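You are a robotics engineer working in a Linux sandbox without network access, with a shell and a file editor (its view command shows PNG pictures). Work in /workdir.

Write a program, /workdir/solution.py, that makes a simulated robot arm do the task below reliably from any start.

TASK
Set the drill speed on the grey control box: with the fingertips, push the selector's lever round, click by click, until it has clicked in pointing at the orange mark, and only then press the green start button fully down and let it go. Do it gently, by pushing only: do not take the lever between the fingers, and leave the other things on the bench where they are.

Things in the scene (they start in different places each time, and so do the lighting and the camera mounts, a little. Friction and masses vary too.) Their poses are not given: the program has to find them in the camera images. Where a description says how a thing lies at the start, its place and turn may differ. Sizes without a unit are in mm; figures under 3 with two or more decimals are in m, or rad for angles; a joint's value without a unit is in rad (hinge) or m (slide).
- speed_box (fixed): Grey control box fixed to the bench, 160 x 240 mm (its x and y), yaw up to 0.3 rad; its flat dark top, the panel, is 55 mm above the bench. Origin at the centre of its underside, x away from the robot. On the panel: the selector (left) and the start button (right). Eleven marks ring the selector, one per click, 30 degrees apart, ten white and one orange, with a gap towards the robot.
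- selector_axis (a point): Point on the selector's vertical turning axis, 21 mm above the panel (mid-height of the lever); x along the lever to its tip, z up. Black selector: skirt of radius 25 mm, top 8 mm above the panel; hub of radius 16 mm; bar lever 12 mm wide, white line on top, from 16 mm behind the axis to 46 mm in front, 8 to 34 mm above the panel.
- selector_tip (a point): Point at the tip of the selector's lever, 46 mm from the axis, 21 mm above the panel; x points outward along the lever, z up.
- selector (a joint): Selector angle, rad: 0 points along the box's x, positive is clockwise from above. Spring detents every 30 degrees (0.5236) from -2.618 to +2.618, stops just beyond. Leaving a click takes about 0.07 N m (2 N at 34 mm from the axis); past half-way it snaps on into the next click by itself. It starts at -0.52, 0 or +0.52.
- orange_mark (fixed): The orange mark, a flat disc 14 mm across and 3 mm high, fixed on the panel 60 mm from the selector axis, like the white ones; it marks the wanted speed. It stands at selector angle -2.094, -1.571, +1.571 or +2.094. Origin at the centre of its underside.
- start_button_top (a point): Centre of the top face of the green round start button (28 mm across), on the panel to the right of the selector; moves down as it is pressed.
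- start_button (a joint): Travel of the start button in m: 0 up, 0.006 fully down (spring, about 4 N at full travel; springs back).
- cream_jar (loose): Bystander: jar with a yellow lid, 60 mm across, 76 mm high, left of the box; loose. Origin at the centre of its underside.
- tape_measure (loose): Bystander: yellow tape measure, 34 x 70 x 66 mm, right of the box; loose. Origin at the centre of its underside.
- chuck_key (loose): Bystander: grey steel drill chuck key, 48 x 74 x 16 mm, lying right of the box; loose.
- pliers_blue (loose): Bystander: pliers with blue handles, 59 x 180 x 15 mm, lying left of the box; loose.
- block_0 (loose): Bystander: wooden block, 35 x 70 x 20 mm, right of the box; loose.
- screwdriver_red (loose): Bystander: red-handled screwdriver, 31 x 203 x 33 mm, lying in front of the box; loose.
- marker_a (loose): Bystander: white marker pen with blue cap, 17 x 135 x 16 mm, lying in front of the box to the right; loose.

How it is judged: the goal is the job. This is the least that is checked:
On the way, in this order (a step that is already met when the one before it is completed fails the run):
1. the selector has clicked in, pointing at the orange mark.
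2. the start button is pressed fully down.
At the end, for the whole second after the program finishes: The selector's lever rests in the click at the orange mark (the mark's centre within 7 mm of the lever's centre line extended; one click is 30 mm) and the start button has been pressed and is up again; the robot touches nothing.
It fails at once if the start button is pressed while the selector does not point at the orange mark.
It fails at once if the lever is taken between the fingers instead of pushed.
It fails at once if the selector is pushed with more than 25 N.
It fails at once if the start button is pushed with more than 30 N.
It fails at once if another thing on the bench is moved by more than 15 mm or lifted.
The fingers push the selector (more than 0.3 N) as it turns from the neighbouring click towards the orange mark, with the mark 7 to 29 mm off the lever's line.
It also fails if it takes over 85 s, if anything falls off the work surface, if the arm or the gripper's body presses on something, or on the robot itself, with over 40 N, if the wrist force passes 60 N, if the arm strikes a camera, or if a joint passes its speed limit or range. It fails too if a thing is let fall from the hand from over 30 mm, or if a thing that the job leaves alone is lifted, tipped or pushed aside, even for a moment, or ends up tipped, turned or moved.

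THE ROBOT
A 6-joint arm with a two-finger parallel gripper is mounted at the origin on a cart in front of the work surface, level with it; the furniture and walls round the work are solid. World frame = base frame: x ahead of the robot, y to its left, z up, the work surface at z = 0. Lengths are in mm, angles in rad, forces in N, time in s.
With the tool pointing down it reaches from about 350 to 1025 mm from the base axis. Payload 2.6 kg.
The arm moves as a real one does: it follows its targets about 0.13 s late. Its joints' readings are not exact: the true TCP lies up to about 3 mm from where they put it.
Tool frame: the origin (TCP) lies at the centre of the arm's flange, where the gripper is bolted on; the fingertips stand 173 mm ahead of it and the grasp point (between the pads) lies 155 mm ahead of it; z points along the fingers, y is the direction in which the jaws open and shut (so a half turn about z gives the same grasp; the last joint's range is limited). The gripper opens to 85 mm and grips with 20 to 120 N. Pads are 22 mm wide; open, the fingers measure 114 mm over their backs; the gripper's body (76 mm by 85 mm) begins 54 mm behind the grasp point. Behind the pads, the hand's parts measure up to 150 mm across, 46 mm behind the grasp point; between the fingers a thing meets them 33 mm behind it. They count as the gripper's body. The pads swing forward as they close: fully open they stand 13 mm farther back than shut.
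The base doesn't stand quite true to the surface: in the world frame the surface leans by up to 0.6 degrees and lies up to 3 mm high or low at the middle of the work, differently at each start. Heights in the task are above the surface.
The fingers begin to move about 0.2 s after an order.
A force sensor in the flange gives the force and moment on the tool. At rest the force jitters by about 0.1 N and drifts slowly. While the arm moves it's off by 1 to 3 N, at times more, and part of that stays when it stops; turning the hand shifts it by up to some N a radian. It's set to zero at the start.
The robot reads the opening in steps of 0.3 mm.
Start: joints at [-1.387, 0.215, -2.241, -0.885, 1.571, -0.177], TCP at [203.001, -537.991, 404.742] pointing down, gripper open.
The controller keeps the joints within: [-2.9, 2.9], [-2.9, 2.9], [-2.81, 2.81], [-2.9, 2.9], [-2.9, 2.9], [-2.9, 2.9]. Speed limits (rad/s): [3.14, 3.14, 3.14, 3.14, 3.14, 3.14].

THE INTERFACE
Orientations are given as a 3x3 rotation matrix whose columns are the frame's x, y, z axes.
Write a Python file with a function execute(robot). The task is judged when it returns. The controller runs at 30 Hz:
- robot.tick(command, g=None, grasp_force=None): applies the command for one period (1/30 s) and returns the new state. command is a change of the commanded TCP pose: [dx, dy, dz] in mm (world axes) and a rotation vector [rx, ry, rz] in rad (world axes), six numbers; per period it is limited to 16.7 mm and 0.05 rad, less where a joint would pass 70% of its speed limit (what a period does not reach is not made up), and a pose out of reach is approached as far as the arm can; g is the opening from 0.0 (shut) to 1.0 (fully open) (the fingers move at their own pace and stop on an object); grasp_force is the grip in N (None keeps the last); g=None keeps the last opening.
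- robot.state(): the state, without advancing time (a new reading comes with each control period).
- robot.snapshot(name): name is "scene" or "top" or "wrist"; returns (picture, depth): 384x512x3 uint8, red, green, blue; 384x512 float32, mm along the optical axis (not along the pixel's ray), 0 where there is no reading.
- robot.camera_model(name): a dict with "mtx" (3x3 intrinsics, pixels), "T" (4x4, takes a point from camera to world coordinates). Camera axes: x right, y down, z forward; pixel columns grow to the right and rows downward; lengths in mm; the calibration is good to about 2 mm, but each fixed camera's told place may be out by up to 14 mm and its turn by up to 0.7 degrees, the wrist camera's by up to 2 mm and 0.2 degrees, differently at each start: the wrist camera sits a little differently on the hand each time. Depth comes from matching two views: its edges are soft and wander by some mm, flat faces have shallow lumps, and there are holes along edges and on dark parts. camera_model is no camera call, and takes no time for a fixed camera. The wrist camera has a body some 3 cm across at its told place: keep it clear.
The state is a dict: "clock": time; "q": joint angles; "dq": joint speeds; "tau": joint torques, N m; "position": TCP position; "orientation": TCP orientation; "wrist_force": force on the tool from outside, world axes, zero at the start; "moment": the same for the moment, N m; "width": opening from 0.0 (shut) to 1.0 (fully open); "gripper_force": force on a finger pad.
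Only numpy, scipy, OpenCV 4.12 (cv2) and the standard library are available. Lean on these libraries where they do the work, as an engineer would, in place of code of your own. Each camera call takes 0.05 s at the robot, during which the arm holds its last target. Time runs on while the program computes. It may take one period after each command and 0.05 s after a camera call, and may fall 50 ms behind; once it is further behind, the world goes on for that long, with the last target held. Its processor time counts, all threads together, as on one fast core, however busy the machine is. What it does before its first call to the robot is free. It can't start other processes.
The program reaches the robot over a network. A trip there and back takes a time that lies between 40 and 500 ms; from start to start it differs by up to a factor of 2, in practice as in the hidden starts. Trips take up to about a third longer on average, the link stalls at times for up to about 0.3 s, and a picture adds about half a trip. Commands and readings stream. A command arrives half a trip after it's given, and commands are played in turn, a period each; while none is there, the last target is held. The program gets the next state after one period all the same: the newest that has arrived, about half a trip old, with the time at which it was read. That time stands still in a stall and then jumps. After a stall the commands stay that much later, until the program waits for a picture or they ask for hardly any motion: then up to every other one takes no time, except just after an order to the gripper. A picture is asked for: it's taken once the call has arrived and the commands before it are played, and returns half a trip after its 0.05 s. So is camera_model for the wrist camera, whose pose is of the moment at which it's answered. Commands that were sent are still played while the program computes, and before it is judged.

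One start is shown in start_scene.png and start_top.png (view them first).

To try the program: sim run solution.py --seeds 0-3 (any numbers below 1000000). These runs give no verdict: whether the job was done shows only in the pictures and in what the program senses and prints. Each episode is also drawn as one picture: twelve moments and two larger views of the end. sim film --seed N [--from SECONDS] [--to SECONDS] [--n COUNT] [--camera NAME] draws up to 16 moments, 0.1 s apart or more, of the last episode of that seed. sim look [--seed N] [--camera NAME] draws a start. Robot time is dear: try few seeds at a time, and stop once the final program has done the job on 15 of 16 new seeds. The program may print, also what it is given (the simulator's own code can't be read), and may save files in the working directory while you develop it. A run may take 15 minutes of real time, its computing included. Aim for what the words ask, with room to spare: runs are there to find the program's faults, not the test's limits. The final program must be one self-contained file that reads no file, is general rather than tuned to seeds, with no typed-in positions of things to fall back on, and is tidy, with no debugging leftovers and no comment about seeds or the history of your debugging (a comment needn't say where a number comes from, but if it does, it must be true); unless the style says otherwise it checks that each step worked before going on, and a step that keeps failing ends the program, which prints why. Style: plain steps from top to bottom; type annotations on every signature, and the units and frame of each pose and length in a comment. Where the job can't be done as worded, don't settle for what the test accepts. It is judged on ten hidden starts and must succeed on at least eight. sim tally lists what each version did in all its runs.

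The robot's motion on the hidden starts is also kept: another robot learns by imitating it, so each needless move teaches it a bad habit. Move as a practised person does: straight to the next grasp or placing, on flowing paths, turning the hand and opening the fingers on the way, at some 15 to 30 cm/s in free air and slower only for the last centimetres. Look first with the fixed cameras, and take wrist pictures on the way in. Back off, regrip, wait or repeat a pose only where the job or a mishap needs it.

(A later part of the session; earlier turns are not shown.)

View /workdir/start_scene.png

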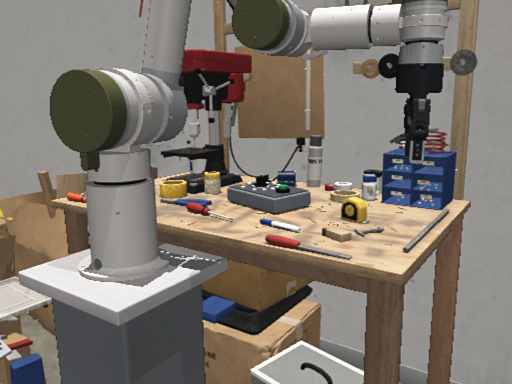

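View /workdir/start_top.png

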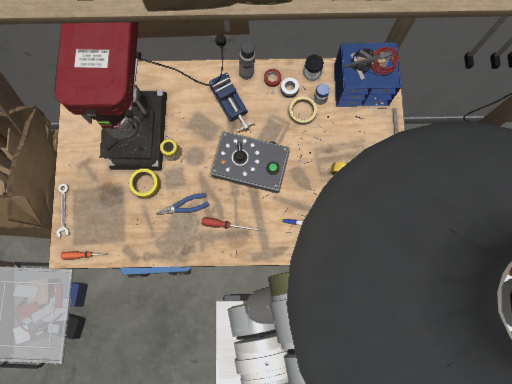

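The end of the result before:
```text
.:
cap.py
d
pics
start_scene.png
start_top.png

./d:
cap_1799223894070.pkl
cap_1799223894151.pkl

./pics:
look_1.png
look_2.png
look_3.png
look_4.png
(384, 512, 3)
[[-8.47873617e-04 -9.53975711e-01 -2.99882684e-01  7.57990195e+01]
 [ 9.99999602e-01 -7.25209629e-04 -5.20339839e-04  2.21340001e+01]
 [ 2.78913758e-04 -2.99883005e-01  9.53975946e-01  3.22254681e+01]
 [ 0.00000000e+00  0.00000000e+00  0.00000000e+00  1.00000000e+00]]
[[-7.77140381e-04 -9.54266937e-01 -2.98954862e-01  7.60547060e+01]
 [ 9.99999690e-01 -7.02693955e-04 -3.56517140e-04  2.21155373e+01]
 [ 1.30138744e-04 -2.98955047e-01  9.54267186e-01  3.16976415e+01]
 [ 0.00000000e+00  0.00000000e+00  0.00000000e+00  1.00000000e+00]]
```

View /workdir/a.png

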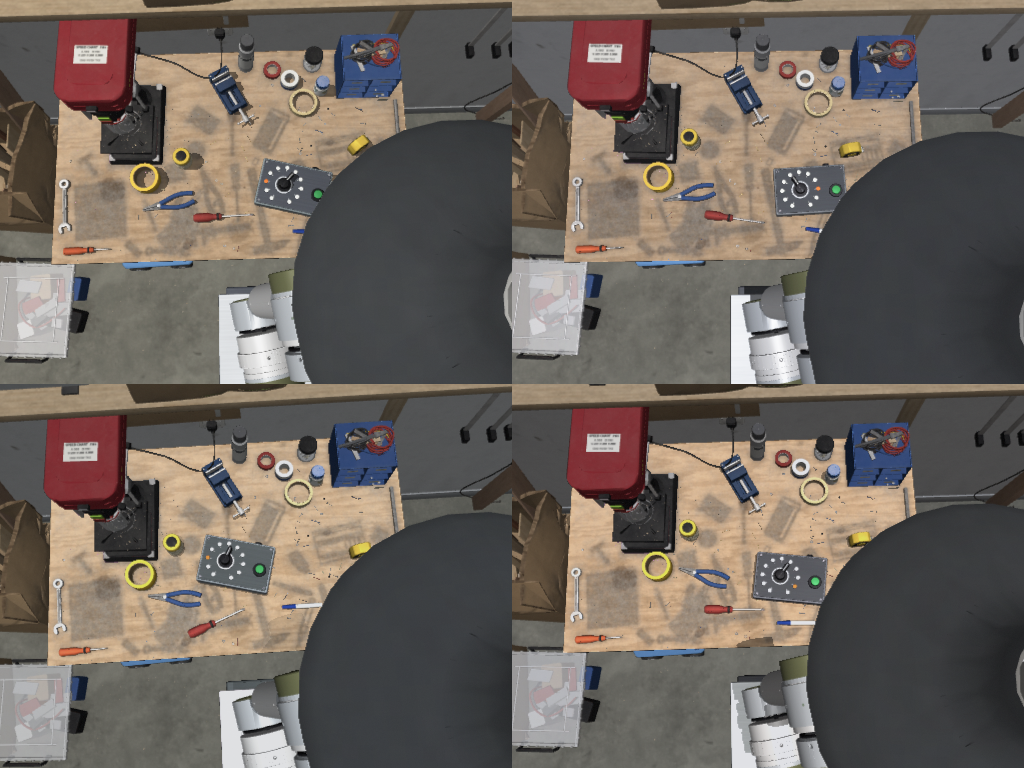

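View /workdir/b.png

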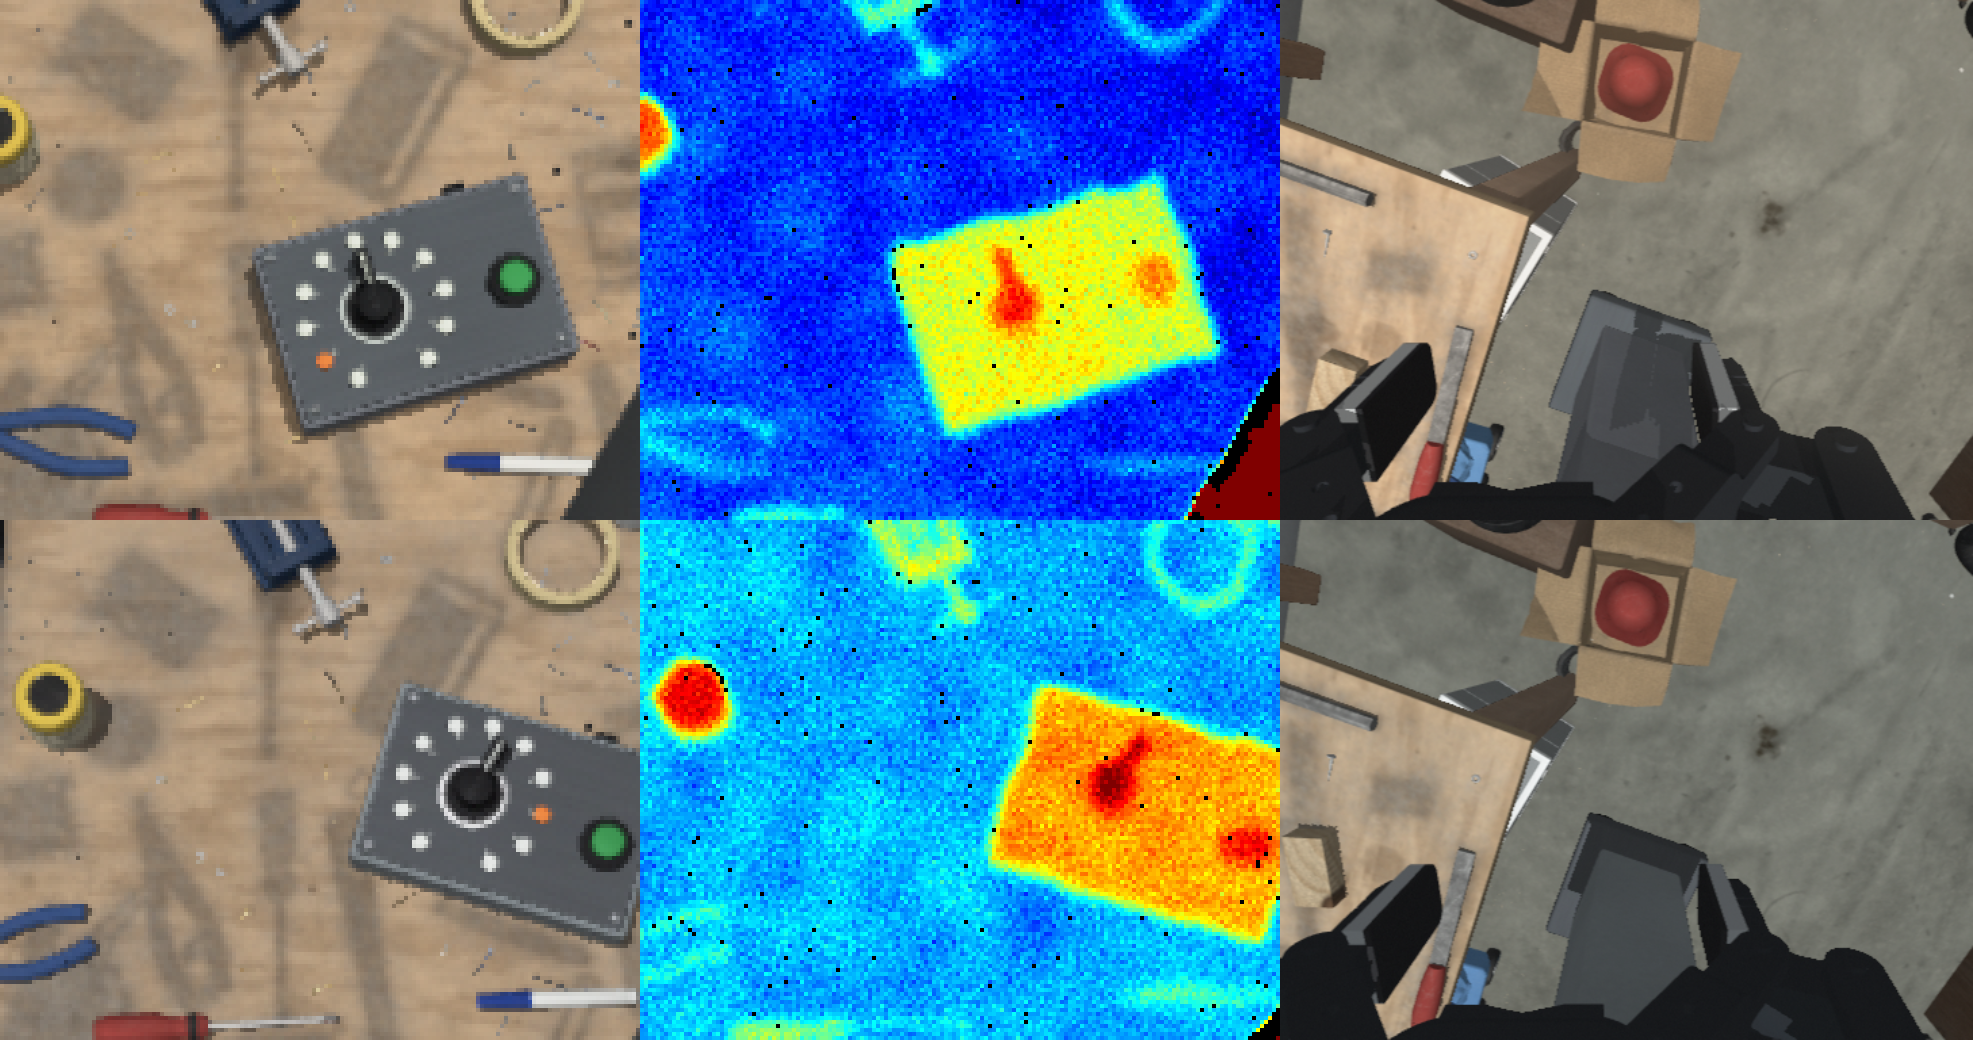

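```bash
cd /workdir; cat > vis.py <<'E'
import numpy as np, cv2
def cloud(d,K,T):
    v,u=np.mgrid[:384,:512]
    return np.stack([(u-K[0,2])/K[0,0]*d,(v-K[1,2])/K[1,1]*d,d],-1)@T[:3,:3].T+T[:3,3]
def on_plane(px,K,T,z):
    r=np.c_[px,np.ones(len(px))]@np.linalg.inv(K).T@T[:3,:3].T
    return T[:3,3]+r*((z-T[2,3])/r[:,2:])
def ring(im,K,T):
    V=im.max(2); bg=cv2.medianBlur(V,11)
    n,l,st,c=cv2.connectedComponentsWithStats((V>1.5*bg.astype(float)+15).astype('u1'))
    c=c[1:][(st[1:,4]>=6)&(st[1:,4]<=30)]
    P=on_plane(c,K,T,58)[:,:2]
    best=(0,None)
    for i in range(len(P)):
        for j in range(len(P)):
            e=P[j]-P[i];L=np.linalg.norm(e)
            if 27<L<35:
                C=(P[i]+P[j])/2+np.array([-e[1],e[0]])/L*58
                m=abs(np.linalg.norm(P-C,axis=1)-60)<6
                if m.sum()>best[0]: best=(m.sum(),C,P[m])
    Q=best[2]; s=np.linalg.lstsq(np.c_[2*Q,np.ones(len(Q))],(Q**2).sum(1),rcond=None)[0]
    return s[:2],best[0]
E
python3 -c "
from vis import *
import pickle,glob
for f in sorted(glob.glob('d/cap*')):
    o=pickle.load(open(f,'rb'));im,d,m=o['top'];print(ring(im,m['mtx'],m['T']))
    P=cloud(d,m['mtx'],m['T'])
    for z in (100,200,300,400,500):
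        k=(d>0)&(P[...,2]>z)&(P[...,2]<900)&(P[...,0]>400)&(P[...,0]<850)&(P[...,1]>100);print(z,np.percentile(P[k][:,1],1),np.percentile(P[k][:,0],1))
"
(cat vis.py; cat <<'E'
import pickle,time
from scipy.spatial.transform import Rotation as Ro
def down(y): return np.array([[np.cos(y),np.sin(y),0],[np.sin(y),-np.cos(y),0],[0,0,-1.]])
def execute(robot):
    log=[];pics=[]
    def tick(c,g=None):
        s=robot.tick(c,g);log.append((cmd[0].copy(),s));return s
    m=robot.camera_model('top');im,d=robot.snapshot('top');pics.append((im,d,m,robot.state(),robot.state()))
    C,n=ring(im,m['mtx'],m['T']);print(C,n)
    s=robot.state();print(s['clock'],s['position'])
    mw=robot.camera_model('wrist');s=robot.state();print(s['clock'],s['position']);pics.append((None,None,mw,s,s))
    cmd=[np.array([203.001,-537.991,404.742]),down(-1.21)]
    for i in range(15): s=tick(np.zeros(6))
    def go(p,y,T,g=None):
        p0,R0=cmd;rv=Ro.from_matrix(down(y)@R0.T).as_rotvec();N=int(T*30);a0=0
        for i in range(1,N+1):
            t=i/N;a=t**3*(10-15*t+6*t*t);cmd[0]=p0+a*(p-p0)
            tick(np.r_[(a-a0)*(p-p0),(a-a0)*rv],g);a0=a
        cmd[1]=down(y)
    def pic():
        im,d=robot.snapshot('wrist');s1=robot.state();m=robot.camera_model('wrist');pics.append((im,d,m,s1,robot.state()))
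    go(np.r_[C-[25,0],173+55+100],0,3.2,0.);pic()
    for i in range(15): s=tick(np.zeros(6))
    pic()
    go(np.r_[C+[0,0],173+55+55],0,1);pic()
    go(np.r_[C+[36,20],173+55+55],0,1);pic()
    go(np.r_[C+[36,-20],173+55+55],0,1);pic()
    pickle.dump((log,pics),open('d/ex_%d.pkl'%int(time.time()*1000),'wb'))
E
) > ex.py; sim run ex.py --seeds 0; ls -R pics
```

```text
(array([510.71637658,   8.37548123]), np.int64(11))
100 121.88948623186307 601.6655998986688
200 119.6880380741226 632.2654091756048
300 118.50149104023735 632.1146628097579
400 118.25338665803315 631.9013572935479
500 115.98394148931416 639.3449889479725
(array([584.82484558, -70.21635692]), np.int64(11))
100 137.82272351193296 620.0811960053703
200 130.56291180129855 645.1407837438031
300 129.38334985615563 645.1139979359926
400 128.08934295888182 645.0689362395495
500 124.43238283433485 647.9466518057415
seed 0: ran (11.57 s)
  peaks (forces smoothed over 0.04 s; joint_speed as a share of its limit): {'wrist_N': 0.93, 'joint_speed': 0.22}
  printed:
    [584.82484558 -70.21635692] 11
    0.2167 [ 203.02694836 -538.12554358  400.110758  ]
    0.4167 [ 203.06507301 -538.19879396  400.27062913]
seed 0 drawn, picture: /workdir/pics/film_3_0.png
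1 run
pics:
film_3_0.png
look_1.png
look_2.png
look_3.png
look_4.png
```

```bash
cd /workdir; python3 -c "
from vis import *
import pickle,glob
log,pics=pickle.load(open(glob.glob('d/ex_*')[0],'rb'))
im,d,m,_,_=pics[0]
P=cloud(d,m['mtx'],m['T'])
k=(d>0)&(P[...,2]>100)&(P[...,2]<900)&(P[...,0]>400)&(P[...,0]<850)&(P[...,1]>100)
z=cv2.applyColorMap(np.clip((P[...,2]+30)/4,0,255).astype('u1'),cv2.COLORMAP_JET)
print([P[v,u].round() for v,u in [(100,100),(90,128),(60,100),(150,130),(100,75)]])
t=[z]
for im,d,m,s1,s in pics[1:]:
    H=lambda s:np.linalg.inv(np.block([[s['orientation'],s['position'][:,None]],[np.zeros(3),1]]))@m['T']
    print(s1['clock'],s['clock'],s1['position'].round(2),s['position'].round(2));print(H(s)[:3].round(4))
    if im is not None:t.append(im[...,::-1])
im,d,m,_,_=pics[3];P=cloud(d,m['mtx'],m['T'])
z=cv2.applyColorMap(np.clip((P[...,2]-40)*4,0,255).astype('u1'),cv2.COLORMAP_JET);z[d==0]=0
t[1]=z
cv2.imwrite('a.png',np.vstack([np.hstack(t[:3]),np.hstack(t[3:])]))
for c,s in log[::5]:print(round(s['clock'],2),c.round(1),s['position'].round(1),s['wrist_force'].round(1),s['q'].round(2)[[0,5]],round(s['width'],2))
"
```

View /workdir/a.png

View /workdir/pics/film_3_0.png

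```text
[array([651., 416., 523.]), array([678., 349., 520.]), array([753., 420., 530.]), array([622., 432., 159.]), array([654., 480., 515.])]
0.4167 0.4167 [ 203.07 -538.2   400.27] [ 203.07 -538.2   400.27]
[[-7.00000e-04 -9.54200e-01 -2.99100e-01  7.58968e+01]
 [ 1.00000e+00 -7.00000e-04 -4.00000e-04  2.20762e+01]
 [ 2.00000e-04 -2.99100e-01  9.54200e-01  3.18125e+01]]
4.4417 4.625 [559.66 -70.47 328.11] [559.74 -70.41 328.08]
[[-7.00000e-04 -9.54200e-01 -2.99100e-01  7.59015e+01]
 [ 1.00000e+00 -7.00000e-04 -4.00000e-04  2.20768e+01]
 [ 2.00000e-04 -2.99100e-01  9.54200e-01  3.18287e+01]]
5.4583 5.65 [559.82 -70.21 327.99] [559.82 -70.21 327.99]
[[-7.00000e-04 -9.54200e-01 -2.99100e-01  7.59018e+01]
 [ 1.00000e+00 -6.00000e-04 -4.00000e-04  2.20723e+01]
 [ 2.00000e-04 -2.99100e-01  9.54200e-01  3.18201e+01]]
6.9583 7.15 [584.76 -70.19 282.96] [584.85 -70.19 283.16]
[[-7.00000e-04 -9.54200e-01 -2.99100e-01  7.59010e+01]
 [ 1.00000e+00 -6.00000e-04 -4.00000e-04  2.20684e+01]
 [ 2.00000e-04 -2.99100e-01  9.54200e-01  3.18239e+01]]
8.5 8.6667 [620.67 -50.24 282.91] [620.72 -50.26 282.89]
[[-7.00000e-04 -9.54200e-01 -2.99100e-01  7.59043e+01]
 [ 1.00000e+00 -6.00000e-04 -4.00000e-04  2.20660e+01]
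 [ 2.00000e-04 -2.99100e-01  9.54200e-01  3.18189e+01]]
10.0167 10.1917 [620.8  -90.17 282.97] [620.81 -90.16 282.97]
[[-7.00000e-04 -9.54200e-01 -2.99200e-01  7.58947e+01]
 [ 1.00000e+00 -6.00000e-04 -4.00000e-04  2.20741e+01]
 [ 2.00000e-04 -2.99200e-01  9.54200e-01  3.18278e+01]]
0.45 [ 203.  -538.   404.7] [ 203.1 -538.2  400.3] [ 0.  -0.4 -0.1] [-1.39 -0.18] 1.0
0.62 [ 203.  -538.   404.7] [ 203.1 -538.2  400.3] [-0.1 -0.5 -0.3] [-1.39 -0.18] 1.0
0.78 [ 203.  -538.   404.7] [ 203.1 -538.2  400.3] [-0.5  0.1 -0.5] [-1.39 -0.18] 1.0
0.93 [ 203.  -538.   404.7] [ 203.1 -538.2  400.3] [-0.2 -0.1 -0.8] [-1.39 -0.18] 1.0
1.1 [ 203.8 -537.   404.6] [ 203.1 -538.2  400.3] [-0.1 -0.2 -0.5] [-1.39 -0.18] 1.0
1.28 [ 207.5 -532.1  403.8] [ 203.1 -538.2  400.3] [ 0.2 -0.4 -0.4] [-1.39 -0.18] 1.0
1.43 [ 215.7 -521.4  402. ] [ 203.1 -538.2  400.3] [-0.2 -0.6 -0.5] [-1.39 -0.18] 0.83
1.59 [ 229.2 -503.7  399.1] [ 206.5 -534.8  403.3] [-0.8  0.3  0.5] [-1.38 -0.18] 0.56
1.76 [ 248.2 -478.7  395. ] [ 214.7 -523.1  401.9] [-1.   0.2 -1.4] [-1.36 -0.19] 0.25
1.95 [ 272.5 -446.9  389.8] [ 230.6 -502.2  399. ] [ 0.3  0.1 -0.9] [-1.33 -0.21] 0.0
2.12 [ 301.2 -409.3  383.6] [ 250.1 -476.6  394.9] [-2.7 -0.5  0.8] [-1.28 -0.23] 0.0
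2.27 [ 333.3 -367.2  376.7] [ 273.3 -446.2  390.2] [-1.5  0.8  0.4] [-1.22 -0.24] 0.0
2.45 [ 367.5 -322.4  369.4] [ 303.6 -406.7  383.9] [-3.3  1.1 -0.9] [-1.13 -0.26] 0.0
2.62 [ 402.3 -276.8  361.9] [ 335.7 -364.5  377.4] [-3.8 -0.4 -1.1] [-1.03 -0.27] 0.0
2.78 [ 436.1 -232.4  354.6] [ 369.8 -319.5  373.7] [-2.1 -0.3 -2.6] [-0.92 -0.28] 0.0
2.95 [ 467.7 -191.   347.8] [ 404.3 -274.1  366.3] [-4.3 -0.5  0.4] [-0.81 -0.28] 0.0
3.12 [ 495.6 -154.4  341.8] [ 436.  -228.2  356.3] [-5.3 -0.5 -1.8] [-0.69 -0.28] 0.0
3.27 [ 518.9 -123.9  336.8] [ 465.6 -189.3  350.1] [-5.8 -1.5  0.4] [-0.59 -0.28] 0.0
3.45 [ 536.8 -100.4  333. ] [ 494.6 -151.2  343.7] [-7.2 -1.8  1. ] [-0.49 -0.28] 0.0
3.62 [549.2 -84.1 330.3] [ 517.5 -121.1  338.7] [-7.6 -2.7 -1.9] [-0.42 -0.29] 0.0
3.77 [556.4 -74.7 328.7] [534.5 -99.  335.4] [-7.2 -3.3  0.1] [-0.37 -0.29] 0.0
3.93 [559.4 -70.8 328.1] [547.8 -84.3 332.8] [-8.3 -2.2 -1.4] [-0.34 -0.3 ] 0.0
4.12 [559.8 -70.2 328. ] [556.1 -74.5 329.3] [-7.  -3.9 -0.4] [-0.32 -0.3 ] 0.0
4.76 [559.8 -70.2 328. ] [559.8 -70.3 328. ] [-8.  -3.4 -1.1] [-0.31 -0.31] 0.0
4.95 [559.8 -70.2 328. ] [559.8 -70.2 328. ] [-7.8 -3.2 -0.9] [-0.31 -0.31] 0.0
5.12 [559.8 -70.2 328. ] [559.8 -70.2 328. ] [-8.5 -3.4 -0.9] [-0.31 -0.31] 0.0
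5.81 [560.7 -70.2 326.4] [559.8 -70.2 328. ] [-7.9 -2.9 -1. ] [-0.31 -0.31] 0.0
5.97 [565.1 -70.2 318.6] [559.8 -70.2 328. ] [-8.2 -3.3 -0.6] [-0.31 -0.31] 0.0
6.15 [572.3 -70.2 305.5] [560.9 -70.1 324.6] [-7.6 -2.9 -0. ] [-0.3  -0.31] 0.0
6.33 [579.6 -70.2 292.4] [566.  -70.2 316.7] [-8.6 -3.6  1.2] [-0.3  -0.31] 0.0
6.49 [583.9 -70.2 284.6] [573.2 -70.2 303.1] [-8.6 -3.1 -1. ] [-0.3 -0.3] 0.0
6.64 [584.8 -70.2 283. ] [579.5 -70.3 291.4] [-7.4 -3.3 -0.1] [-0.3 -0.3] 0.0
7.33 [586.1 -69.5 283. ] [584.9 -70.2 283.2] [-7.6 -2.8 -0.3] [-0.29 -0.29] 0.0
7.48 [592.4 -66.  283. ] [584.9 -70.2 283.2] [-7.5 -2.8 -0.6] [-0.29 -0.29] 0.0
7.66 [602.8 -60.2 283. ] [586.9 -69.3 283.9] [-7.9 -2.9 -0.7] [-0.29 -0.29] 0.0
7.83 [613.3 -54.4 283. ] [593.4 -65.7 283.8] [-8.1 -2.9 -0.1] [-0.28 -0.28] 0.0
8.0 [619.5 -50.9 283. ] [603.7 -59.8 283.3] [-8.6 -3.2 -0.3] [-0.27 -0.27] 0.0
8.15 [620.8 -50.2 283. ] [612.9 -54.5 283.1] [-8.4 -3.4 -0.4] [-0.25 -0.25] 0.0
8.85 [620.8 -51.6 283. ] [620.8 -50.3 282.9] [-7.8 -3.2 -0.5] [-0.24 -0.24] 0.0
9.02 [620.8 -58.6 283. ] [620.8 -50.3 283. ] [-7.9 -3.1 -0.2] [-0.24 -0.24] 0.0
9.17 [620.8 -70.2 283. ] [621.  -50.4 283.1] [-7.9 -2.9 -0.3] [-0.24 -0.24] 0.0
9.34 [620.8 -81.8 283. ] [621.1 -57.9 283.2] [-6.7 -2.4 -0.6] [-0.26 -0.26] 0.0
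9.45 [620.8 -88.8 283. ] [621.  -65.4 282.9] [-7.5 -2.6  0.1] [-0.27 -0.27] 0.0
9.67 [620.8 -90.2 283. ] [620.8 -81.3 283. ] [-7.9 -4.1  0.3] [-0.29 -0.29] 0.0
```

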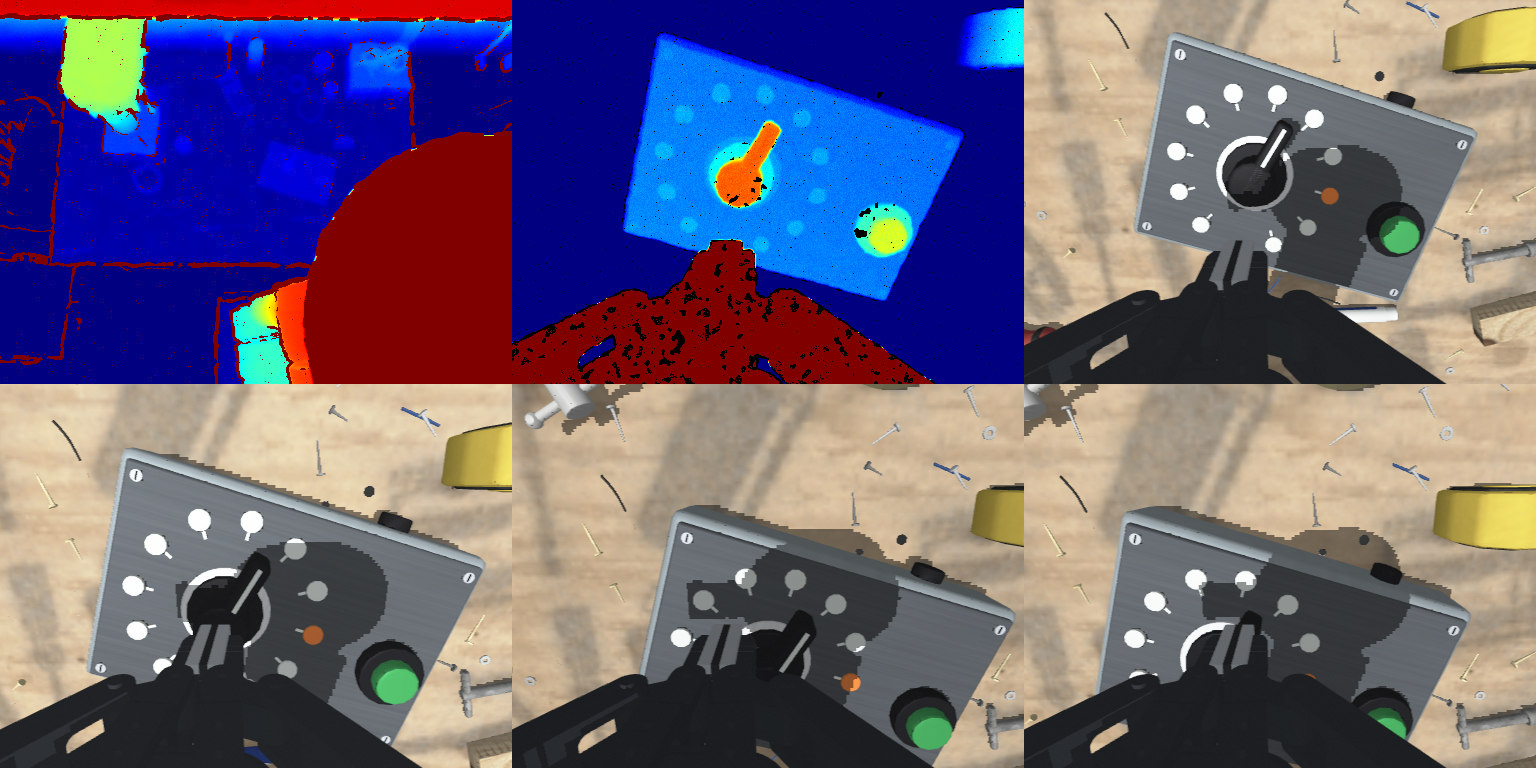

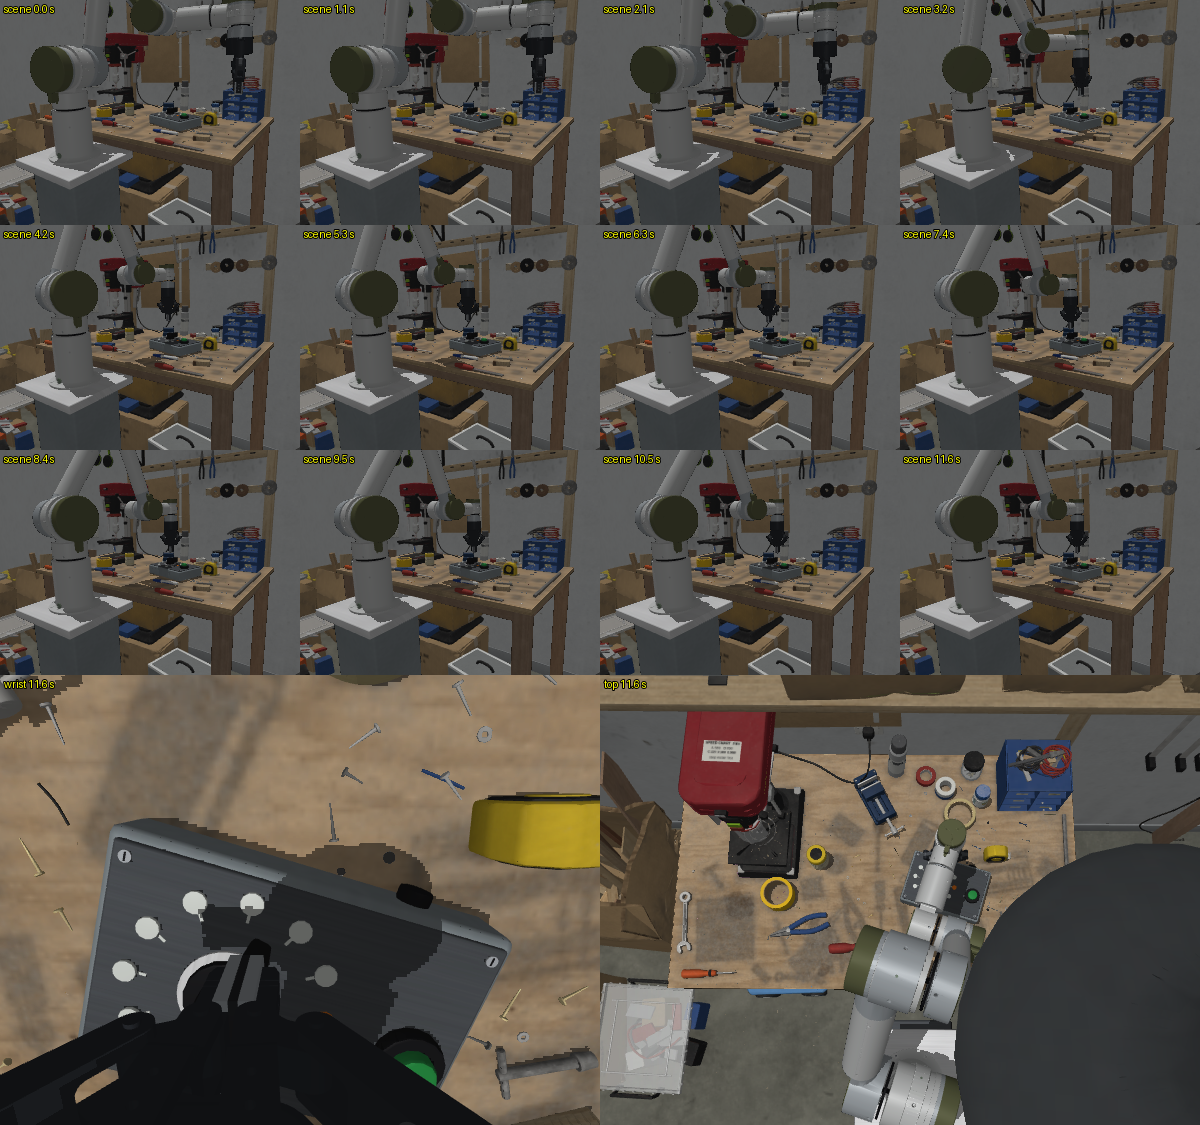

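```bash
cd /workdir; python3 -c "
from vis import *
import pickle,glob
log,pics=pickle.load(open(glob.glob('d/ex_*')[0],'rb'))
im,d,m,_,s=pics[3]
P=cloud(d,m['mtx'],m['T']);Q=(P-s['position'])@s['orientation']
for z in range(178,110,-4):
    k=(d>0)&(abs(Q[...,2]-z)<2)&(abs(Q[...,0])<25)
    if k.sum()>3:print(z,k.sum(),np.percentile(Q[k][:,1],[1,99]).round(1),np.percentile(Q[k][:,0],[5,50,95]).round(1))
for im,d,m,_,s in pics[2:]:
    P=cloud(d,m['mtx'],m['T'])
    h=cv2.cvtColor(im,cv2.COLOR_RGB2HSV);g=(abs(h[...,0]-68.)<15)&(h[...,1]>90)&(h[...,2]>50)&(d>0)
    b=np.median(P[g],0);r=np.linalg.norm(P[...,:2]-b[:2],axis=-1)
    print(b,[np.median(P[(abs(r-a)<1)&(d>0)][:,2]).round(1) for a in range(2,36,3)])
cv2.imwrite('a.png',cv2.resize(pics[4][0][150:330,150:450,::-1],None,fx=4,fy=4))
"
```

View /workdir/a.png

```text
178 26 [-18.   12.8] [-11.5   4.5   5.6]
174 18 [-24.   35.4] [-19.6  -0.9   6.5]
170 40 [-44.6  12.9] [-16.6   4.5   9.3]
166 124 [-52.5  12.7] [-7.3  9.4 10.2]
162 222 [-14.2  13.1] [ 4.7  7.9 10.1]
158 245 [-37.8  16.3] [ 3.7  9.1 10. ]
154 276 [-32.4  13.9] [ 0.2  8.3 10.2]
150 296 [-37.6  37.6] [-0.6  8.4 10.2]
146 315 [-32.   33.2] [-0.   6.5 10.3]
142 244 [-40.   55.9] [-3.   9.4 10.4]
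138 353 [-54.1  42. ] [-0.1  9.6 10.5]
134 430 [-44.1  31.9] [-1.9  7.7 10.8]
130 540 [-50.8  41.4] [-2.  10.4 12.2]
126 1163 [-41.3  36.9] [-7.6 10.3 12.1]
122 1757 [-39.4  35. ] [-9.1 10.3 12.3]
118 3466 [-36.7  36.9] [-9.   4.5 11.2]
114 2243 [-40.2  41.3] [-9.3  9.9 11.5]
[ 535.06327335 -175.76128106   76.90974179] [np.float64(77.4), np.float64(77.4), np.float64(77.3), np.float64(75.9), np.float64(68.2), np.float64(67.5), np.float64(63.2), np.float64(55.9), np.float64(55.6), np.float64(55.5), np.float64(55.5), np.float64(55.4)]
[ 534.56029664 -176.14710401   77.04532506] [np.float64(77.6), np.float64(77.4), np.float64(77.5), np.float64(76.4), np.float64(68.8), np.float64(67.6), np.float64(62.9), np.float64(56.1), np.float64(55.8), np.float64(55.7), np.float64(55.6), np.float64(55.6)]
[ 537.02991095 -175.73781777   76.91663261] [np.float64(77.4), np.float64(77.4), np.float64(77.3), np.float64(74.4), np.float64(68.1), np.float64(66.7), np.float64(62.7), np.float64(55.8), np.float64(55.6), np.float64(55.5), np.float64(55.5), np.float64(55.5)]
[ 537.2982122  -174.84254412   77.07833919] [np.float64(77.9), np.float64(77.7), np.float64(77.3), np.float64(74.6), np.float64(68.1), np.float64(66.1), np.float64(58.9), np.float64(55.9), np.float64(55.7), np.float64(55.8), np.float64(55.7), np.float64(55.6)]
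[ 544.40757106 -180.72541041   75.84093158] [np.float64(75.1), np.float64(72.2), np.float64(68.1), np.float64(64.5), np.float64(60.0), np.float64(56.3), np.float64(55.7), np.float64(55.7), np.float64(55.6), np.float64(55.6), np.float64(55.5), np.float64(55.5)]
```

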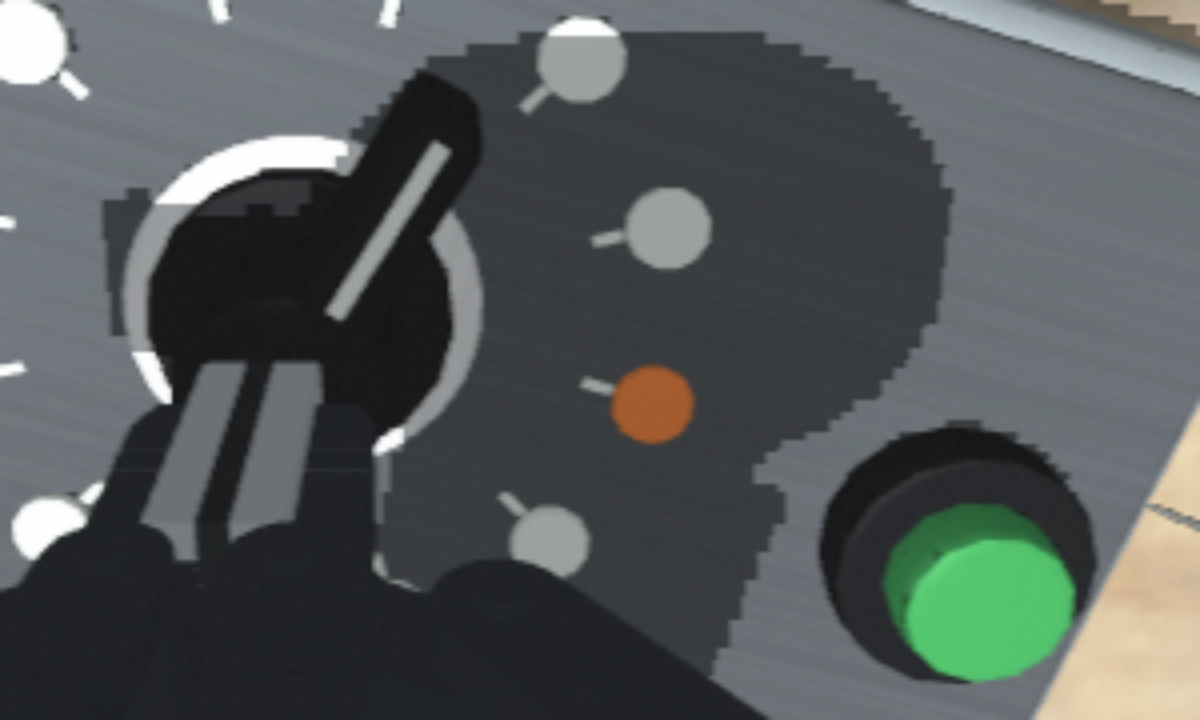

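```bash
cd /workdir; cat > solution.py <<'E'
"""Push the speed selector round to the orange mark, then press the start button.

Lengths are in mm, angles in rad, forces in N and times in s. Positions are in the
world frame unless a comment says otherwise. A "bearing" or "yaw" is an angle about
world z, anticlockwise from world x. The hand points straight down with its fingers
shut, so a hand pose is [x, y, z, yaw]: the fingertips, and the bearing of tool x.
"""
from dataclasses import dataclass
from typing import Any

import cv2
import numpy as np
from scipy.ndimage import convolve1d
from scipy.optimize import least_squares
from scipy.spatial.transform import Rotation

# The robot (lengths in mm, tool frame).
PERIOD = 1 / 30          # s
FINGERTIPS = 173.0       # along z, fingers shut
PAD_HALF_WIDTH = 11.0    # along x
PAD_THICKNESS = 7.0      # along y

# The panel (mm; heights are above the panel, radii are from the selector's axis).
PANEL_HEIGHT = 55.0      # above the bench
CLICK = np.pi / 6        # rad
MARK_RING = 60.0
MARK_RADIUS = 7.0        # from the mark's own centre
LEVER_HALF_WIDTH = 6.0
LEVER_TOP = 34.0
BUTTON_RADIUS = 14.0     # from the button's own centre
BUTTON_TRAVEL = 6.0

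# Fingertip heights above the panel (mm).
LOOK_HEIGHT = 175.0
CHECK_HEIGHT = 70.0
CLEAR_HEIGHT = 55.0
PUSH_HEIGHT = 17.0

# Pushing the lever.
PUSH_RADIUS = 33.0               # mm along the lever, to the middle of the fingertips
PUSH_SKEW = np.radians(17)       # turn of the hand that makes one pad's corner lead
PUSH_GAP = 7.0                   # mm between pad and lever on the way down and up
STOP_SHORT = np.radians(4)       # the detent pulls the lever through this last bit
ON_MARK = np.radians(6)          # largest lever error that counts as clicked in

# Speeds.
TRAVEL_SPEED = 280.0     # mm/s
NEAR_SPEED = 160.0       # mm/s
CLOSE_SPEED = 80.0       # mm/s
PUSH_SPEED = 45.0        # mm/s
TURN_SPEED = 1.35        # rad/s

TRIES = 3


class StepFailed(Exception):
    """A step could not be done; the message says why."""


@dataclass
class Picture:
    colour: np.ndarray   # RGB image
    points: np.ndarray   # each pixel's world point in mm, NaN without depth
    rays: np.ndarray     # each pixel's world direction
    eye: np.ndarray      # the camera's world position, mm
    scale: float         # pixels per mm on the panel


@dataclass
class Panel:
    axis: np.ndarray             # where the selector's axis meets the panel; world, mm
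    lever: float                 # bearing of the lever
    mark: float | None           # bearing of the orange mark, if seen
    button: np.ndarray | None    # centre of the button's top, if seen; world, mm


# ---------------------------------------------------------------- geometry

def heading(bearing: float) -> np.ndarray:
    """Horizontal unit vector in the world frame."""
    return np.array([np.cos(bearing), np.sin(bearing), 0.0])


def wrap(angle: Any, period: float = 2 * np.pi) -> Any:
    return (angle + period / 2) % period - period / 2


def pointing_down(yaw: float) -> Rotation:
    """Tool to world rotation, with tool z down and tool x at the bearing `yaw`."""
    return Rotation.from_euler("xz", [np.pi, yaw])


def pose_above(point: np.ndarray, height: float, yaw: float) -> np.ndarray:
    """Hand pose with the fingertips `height` mm above `point` (world, mm)."""
    return np.array([point[0], point[1], point[2] + height, yaw])


def flange_frame(state: dict) -> np.ndarray:
    """4x4 transform from tool to world, mm."""
    frame = np.eye(4)
    frame[:3, :3], frame[:3, 3] = state["orientation"], state["position"]
    return frame


# ---------------------------------------------------------------- seeing

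def make_picture(colour: np.ndarray, depth: np.ndarray, mtx: np.ndarray, frame: np.ndarray) -> Picture:
    """`depth` is in mm along the optical axis; `frame` is camera to world, mm."""
    rows, columns = np.indices(depth.shape)
    rays = np.dstack([columns, rows, np.ones_like(rows)]) @ (frame[:3, :3] @ np.linalg.inv(mtx)).T
    eye = frame[:3, 3]
    points = eye + rays * np.where(depth > 0, depth, np.nan)[..., None]
    return Picture(colour, points, rays, eye, mtx[0, 0] * -frame[2, 2] / (eye[2] - PANEL_HEIGHT))


def find_discs(picture: Picture, mask: np.ndarray, radius: float) -> list[tuple[np.ndarray, np.ndarray]]:
    """Level discs of about `radius` mm in `mask`: (centre in world mm, mean RGB) of each."""
    count, labels, stats, _ = cv2.connectedComponentsWithStats(mask.astype(np.uint8), connectivity=4)
    expected = np.pi * (radius * picture.scale) ** 2   # pixels
    discs = []
    for label in range(1, count):
        left, top, width, height, area = stats[label]
        if not 0.45 * expected < area < 2.0 * expected or max(width, height) > 1.7 * min(width, height):
            continue
        window = np.s_[top:top + height, left:left + width]
        inside = labels[window] == label
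        heights = picture.points[window][inside, 2]
        if np.isfinite(heights).sum() < 3:
            continue
        # The colour outline is sharper than the depth's, so depth gives only the height.
        rays = picture.rays[window][inside]
        centre = picture.eye + np.mean(rays / rays[:, 2:], axis=0) * (np.nanmedian(heights) - picture.eye[2])
        discs.append((centre, picture.colour[window][inside].mean(axis=0)))
    return discs


def find_ring(picture: Picture) -> tuple[np.ndarray, float | None] | None:
    """The ring of marks: its centre (world x, y in mm) and the orange mark's bearing, if seen."""
    # Marks are much brighter than the panel round them, in shadow as in light.
    brightness = picture.colour.max(axis=2)
    background = cv2.medianBlur(brightness, int(36 * picture.scale) | 1)
    bright = (brightness > 1.45 * background + 5).astype(np.uint8)
    size = int(6 * picture.scale) | 1
    bright = cv2.morphologyEx(bright, cv2.MORPH_OPEN, cv2.getStructuringElement(cv2.MORPH_ELLIPSE, (size, size)))
    discs = [disc for disc in find_discs(picture, bright, MARK_RADIUS) if abs(disc[0][2] - PANEL_HEIGHT) < 35]
    spots = np.array([centre[:2] for centre, _ in discs]).reshape(-1, 2)

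    def misfit(ring: np.ndarray, marks: np.ndarray) -> np.ndarray:
        """Radial and tangential mm from each mark to its place on `ring` = [x, y, a mark's bearing]."""
        dx, dy = (marks - ring[:2]).T
        return np.array([np.hypot(dx, dy) - MARK_RING, MARK_RING * wrap(np.arctan2(dy, dx) - ring[2], CLICK)])

    # Each pair of spots one click apart proposes a ring; keep the one that most spots lie on.
    chords = spots[None] - spots[:, None]
    lengths = np.linalg.norm(chords, axis=2)
    best, members = None, np.zeros(len(spots), bool)
    for i, j in np.argwhere(abs(lengths - 2 * MARK_RING * np.sin(CLICK / 2)) < 4):
        bearing = np.arctan2(chords[i, j, 1], chords[i, j, 0]) - np.pi / 2 - CLICK / 2
        ring = np.append(spots[i] - MARK_RING * heading(bearing)[:2], bearing)
        on_ring = np.hypot(*misfit(ring, spots)) < 6
        if on_ring.sum() > members.sum():
            best, members = ring, on_ring
    if members.sum() < 4:
        return None
    ring = least_squares(lambda ring: misfit(ring, spots[members]).ravel(), best, loss="soft_l1", f_scale=0.7).x

    for index in np.flatnonzero(np.hypot(*misfit(ring, spots)) < 6):
        red, green, blue = discs[index][1]
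        if red > 1.15 * green and red > 1.6 * blue:
            dx, dy = spots[index] - ring[:2]
            seen = np.arctan2(dy, dx)
            return ring[:2], float(seen - wrap(seen - ring[2], CLICK))
    return ring[:2], None


def find_lever(offsets: np.ndarray, scale: float) -> float | None:
    """Bearing of the lever. `offsets`: points less the foot of the axis (world axes, mm); `scale`: pixels/mm."""
    radii = np.hypot(offsets[:, 0], offsets[:, 1])
    raised = offsets[(radii > 25) & (radii < 50) & (abs(offsets[:, 2] - LEVER_TOP + 4) < 11)]
    if len(raised) < 60 * scale ** 2:
        return None
    bearings = np.arctan2(raised[:, 1], raised[:, 0])
    votes, edges = np.histogram(bearings, bins=72, range=(-np.pi, np.pi))
    peak = edges[np.argmax(convolve1d(votes, np.ones(5), mode="wrap"))] + np.pi / 72
    apart = wrap(bearings - peak)
    return float(peak + np.median(apart[abs(apart) < 0.7 * CLICK]))


def find_button(picture: Picture, axis: np.ndarray) -> np.ndarray | None:
    """Centre of the green button's top (world, mm), if all of it shows; `axis` is in world mm."""
    green = cv2.inRange(cv2.cvtColor(picture.colour, cv2.COLOR_RGB2HSV), (50, 80, 40), (85, 255, 255)) > 0
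    green &= np.linalg.norm(picture.points - axis, axis=2) < 180
    if green.sum() < 20:
        return None
    top = np.percentile(picture.points[green, 2], 65)   # world z, mm
    face = green & (picture.points[..., 2] > top - 5)
    rays = picture.rays[face]
    spots = picture.eye[:2] + rays[:, :2] / rays[:, 2:] * (top - picture.eye[2])   # world x, y, mm
    spots = spots[np.linalg.norm(spots - np.median(spots, axis=0), axis=1) < 1.3 * BUTTON_RADIUS]
    if len(spots) < 20:
        return None
    centre, sides, _ = cv2.minAreaRect(spots.astype(np.float32))
    if min(sides) < 1.6 * BUTTON_RADIUS:
        return None
    return np.array([*centre, top])


def read_panel(picture: Picture) -> Panel | None:
    """What a picture shows of the panel; None unless it shows both the ring and the lever."""
    ring = find_ring(picture)
    if ring is None:
        return None
    centre, mark = ring
    points = picture.points[np.linalg.norm(picture.points[..., :2] - centre, axis=2) < 72]
    flat = points[(np.linalg.norm(points[:, :2] - centre, axis=1) > 32) & (abs(points[:, 2] - PANEL_HEIGHT) < 40)]
    axis = np.append(centre, np.median(flat[:, 2]))
    lever = find_lever(points - axis, picture.scale)
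    if lever is None:
        return None
    return Panel(axis, lever, mark, find_button(picture, axis))


# ---------------------------------------------------------------- moving

class Hand:
    """Keeps track of the commanded pose and moves it along smooth paths."""

    def __init__(self, robot: Any) -> None:
        self.robot = robot
        model = robot.camera_model("wrist")
        self.mtx = model["mtx"]
        self.mount = np.linalg.inv(flange_frame(robot.state())) @ model["T"]   # camera to tool, mm
        self.adopt_measured_pose()

    def adopt_measured_pose(self) -> None:
        """Take the pose of the resting arm as the commanded one."""
        state = self.robot.state()
        self.flange = np.array(state["position"])                    # world, mm
        self.rotation = Rotation.from_matrix(state["orientation"])   # tool to world
        yaw = np.arctan2(state["orientation"][1, 0], state["orientation"][0, 0])
        self.pose = np.append(self.flange - [0, 0, FINGERTIPS], yaw)

    def step(self, pose: np.ndarray) -> dict:
        """Command the hand pose `pose` for one period and return the newest state."""
        flange = pose[:3] + [0, 0, FINGERTIPS]   # world, mm
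        # Any tilt is taken out over several periods.
        turn = Rotation.from_rotvec([0, 0, pose[3] - self.pose[3]])
        tilt = (pointing_down(pose[3]) * (turn * self.rotation).inv()).as_rotvec()
        turn = Rotation.from_rotvec(0.15 * tilt) * turn
        state = self.robot.tick(np.append(flange - self.flange, turn.as_rotvec()), g=0.0)
        self.pose, self.flange, self.rotation = pose, flange, turn * self.rotation
        return state

    def plan(self, legs: list[tuple[np.ndarray, float]], blend: float) -> np.ndarray:
        """One hand pose a period through `legs` of (hand pose, mm/s), smoothed over `blend` s."""
        poses = np.array([self.pose] + [pose for pose, _ in legs])
        moves = np.diff(poses, axis=0)
        durations = np.maximum(np.linalg.norm(moves[:, :3], axis=1) / [speed for _, speed in legs],
                               abs(moves[:, 3]) / TURN_SPEED)
        times = np.append(0, np.cumsum(durations))
        clock = np.arange(-blend / 2, times[-1] + blend / 2 + PERIOD, PERIOD)
        path = np.column_stack([np.interp(clock, times, column) for column in poses.T])
        window = np.hanning(round(blend / PERIOD) | 1)
        return convolve1d(path, window / window.sum(), axis=0, mode="nearest")

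    def move(self, legs: list[tuple[np.ndarray, float]], blend: float = 0.4) -> None:
        """Flow through `legs` of (hand pose, mm/s) and stop at the last."""
        for pose in self.plan(legs, blend):
            self.step(pose)

    def look(self) -> Picture:
        """Let the arm catch up with its target and take a wrist picture."""
        for _ in range(3):
            self.step(self.pose)
        colour, depth = self.robot.snapshot("wrist")
        return make_picture(colour, depth, self.mtx, flange_frame(self.robot.state()) @ self.mount)


# ---------------------------------------------------------------- the steps

def push_yaw_offset(lever: float, mark: float) -> float:
    """Hand yaw less lever bearing while pushing from the bearing `lever` to the bearing `mark`.

    The pads' side edges face the lever. Of the two yaws that do this, the one is taken
    that keeps the last joint nearer the middle of its range.
    """
    middle = (lever + mark) / 2
    return wrap(middle + np.pi / 2 + np.sign(mark - lever) * PUSH_SKEW, np.pi) - middle


def locate_panel(robot: Any) -> Panel:
    """Find the panel roughly with the top camera."""
    model = robot.camera_model("top")
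    for _ in range(TRIES):
        panel = read_panel(make_picture(*robot.snapshot("top"), model["mtx"], model["T"]))
        if panel is not None:
            return panel
    raise StepFailed("the top camera does not show the selector")


def inspect_panel(hand: Hand, rough: Panel) -> Panel:
    """Fly in above the panel, turning the hand towards its pushing yaw, and measure it from there."""
    yaw = 0.0 if rough.mark is None else min(rough.lever + push_yaw_offset(rough.lever, rough.mark), 0.3)
    for attempt in range(TRIES):
        # Aim the part of the view that the fingers leave free between selector and button (world, mm).
        above = rough.axis + [0, -45, 0] - 33 * heading(yaw)
        hand.move([(pose_above(above, LOOK_HEIGHT + 30 * attempt, yaw), TRAVEL_SPEED)], blend=0.7)
        panel = read_panel(hand.look())
        hand.adopt_measured_pose()
        if panel is not None:
            panel.mark = rough.mark if panel.mark is None else panel.mark
            if panel.mark is not None and panel.button is not None:
                return panel
            rough = panel
        yaw /= 2
    raise StepFailed("the wrist camera does not show the lever, the orange mark and the button")


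def push_lever(hand: Hand, panel: Panel) -> None:
    """Come down beside the lever, push it round to the mark, and rise to where it can be seen."""
    sense = np.sign(panel.mark - panel.lever)   # +1 is anticlockwise
    yaw_offset = push_yaw_offset(panel.lever, panel.mark)
    # From the lever's centre line to the middle of the fingertips when the pad touches, mm.
    touch = LEVER_HALF_WIDTH + PAD_HALF_WIDTH * np.cos(PUSH_SKEW) + PAD_THICKNESS * np.sin(PUSH_SKEW)

    def beside(bearing: float, gap: float, height: float) -> np.ndarray:
        """Hand pose `gap` mm behind a lever at `bearing` and `height` mm above the panel."""
        spot = panel.axis + PUSH_RADIUS * heading(bearing) - (touch + gap) * heading(bearing + sense * np.pi / 2)
        return pose_above(spot, height, bearing + yaw_offset)

    end = panel.mark - sense * STOP_SHORT
    # The viewpoint (world, mm) is on the way to the button, but not so far along
    # tool x that the fingers would hide the lever.
    forward = heading(end + yaw_offset)
    aside = (panel.button - panel.axis) * [0.5, 0.5, 0]
    viewpoint = panel.axis + aside - max(aside @ forward, 0) * forward

    legs = [(beside(panel.lever, PUSH_GAP, CLEAR_HEIGHT), NEAR_SPEED),
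            (beside(panel.lever, PUSH_GAP, PUSH_HEIGHT), CLOSE_SPEED)]
    legs += [(beside(bearing, 0, PUSH_HEIGHT), PUSH_SPEED) for bearing in np.linspace(panel.lever, end, 30)]
    hand.move(legs)
    hand.move([(beside(end, PUSH_GAP, CLEAR_HEIGHT), NEAR_SPEED),
               (pose_above(viewpoint, CHECK_HEIGHT, end + yaw_offset), NEAR_SPEED)])


def check_lever(hand: Hand, panel: Panel) -> float:
    """Measure the lever's bearing afresh, from higher up if it does not show."""
    for attempt in range(TRIES):
        if attempt:
            yaw = hand.pose[3]
            hand.move([(pose_above(panel.axis - 30 * heading(yaw), CHECK_HEIGHT + 45 * attempt, yaw), NEAR_SPEED)])
        seen = read_panel(hand.look())
        if seen is not None:
            return seen.lever
    raise StepFailed("the lever cannot be seen after the push")


def set_speed(hand: Hand, panel: Panel) -> None:
    """Push the lever until it is seen resting in the click at the orange mark."""
    for _ in range(TRIES):
        push_lever(hand, panel)
        panel.lever = check_lever(hand, panel)
        error = panel.lever - panel.mark
        print(f"lever is {np.degrees(error):+.1f} degrees from the orange mark")
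        if abs(error) < ON_MARK:
            return
    raise StepFailed("the lever does not click in at the orange mark")


def press_button(hand: Hand, panel: Panel) -> None:
    yaw = hand.pose[3]
    hand.move([(pose_above(panel.button, 30, yaw), NEAR_SPEED), (pose_above(panel.button, 4, yaw), CLOSE_SPEED)])
    z = np.median([hand.step(hand.pose)["wrist_force"][2] for _ in range(25)][-8:])
    for i in range(300):
        s = hand.step(hand.pose - [0, 0, 0.1, 0])
        if s["wrist_force"][2] - z > 9:
            break
    for i in range(30):
        hand.step(hand.pose)
    hand.move([(pose_above(panel.button, 40, yaw), CLOSE_SPEED)])


def execute(robot: Any) -> None:
    try:
        rough = locate_panel(robot)
        hand = Hand(robot)
        panel = inspect_panel(hand, rough)
        set_speed(hand, panel)
        press_button(hand, panel)
        print("done: speed set and start button pressed")
    except StepFailed as failure:
        print(f"stopped: {failure}")
E
cat > wrap.txt <<'E'

_execute=execute
_read=read_panel
def read_panel(p):
    r=_read(p); print(r); return r
def execute(robot):
    import pickle,time
    log=[];pics=[];cmd=np.array([203.001,-537.991,404.742])
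    class R:
        def tick(s,c,g=None,grasp_force=None):
            st=robot.tick(c,g,grasp_force);cmd[:]+=c[:3];log.append((cmd.copy(),np.array(c),st));return st
        def state(s):return robot.state()
        def camera_model(s,n):
            m=robot.camera_model(n);pics.append(('m',n,m,robot.state()));return m
        def snapshot(s,n):
            r=robot.snapshot(n);pics.append(('p',n,r,robot.state(),cmd.copy()));return r
    try:_execute(R())
    finally:
        st=robot.state();r=robot.snapshot('wrist')
        f='d/run_%d.pkl'%int(time.time()*1000);print(f);pickle.dump((log,pics),open(f,'wb'))
E
cat > off.py <<'E'
from solution import *
import pickle,glob,time
np.set_printoptions(precision=2,suppress=True)
for f in sorted(glob.glob('d/cap*')):
    im,d,m=pickle.load(open(f,'rb'))['top'];t=time.time();print(read_panel(make_picture(im,d,m['mtx'],m['T'])),time.time()-t)
log,pics=pickle.load(open(glob.glob('d/ex_*')[0],'rb'))
for im,d,m,_,s in pics:
    if im is not None:t=time.time();print(read_panel(make_picture(im,d,m['mtx'],m['T'])),time.time()-t)
print(pointing_down(.3).as_matrix())
E
python3 off.py
```

```text
Panel(axis=array([512.75,   8.04,  47.71]), lever=0.275744441178794, mark=2.3601851667300098, button=array([ 533.7 , -107.78,   64.12])) 0.04653596878051758
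Panel(axis=array([583.76, -70.13,  62.05]), lever=-0.5343975451000782, mark=-1.8731011621377713, button=array([ 537.31, -178.84,   80.67])) 0.04752659797668457
Panel(axis=array([583.76, -70.13,  62.05]), lever=-0.5343975451000782, mark=-1.8731011621377713, button=array([ 537.31, -178.84,   80.67])) 0.03701972961425781
Panel(axis=array([576.2 , -68.68,  56.04]), lever=-0.5346294945485772, mark=-1.865725957940018, button=array([ 534.59, -175.42,   77.25])) 0.03796267509460449
Panel(axis=array([575.85, -69.2 ,  56.21]), lever=-0.5385655598522154, mark=-1.8671137127106516, button=array([ 533.99, -175.92,   77.43])) 0.036199331283569336
Panel(axis=array([577.42, -69.23,  56.05]), lever=-0.5235071830499933, mark=-1.8633949568133028, button=array([ 536.34, -175.71,   77.27])) 0.03796124458312988
Panel(axis=array([576.78, -68.48,  56.14]), lever=-0.48918459164836275, mark=None, button=array([ 536.01, -174.83,   77.49])) 0.03349590301513672
Panel(axis=array([576.54, -70.07,  56.13]), lever=-0.5203839677968065, mark=None, button=None) 0.03228878974914551
[[ 0.96  0.3   0.  ]
 [ 0.3  -0.96 -0.  ]
 [ 0.    0.   -1.  ]]
```

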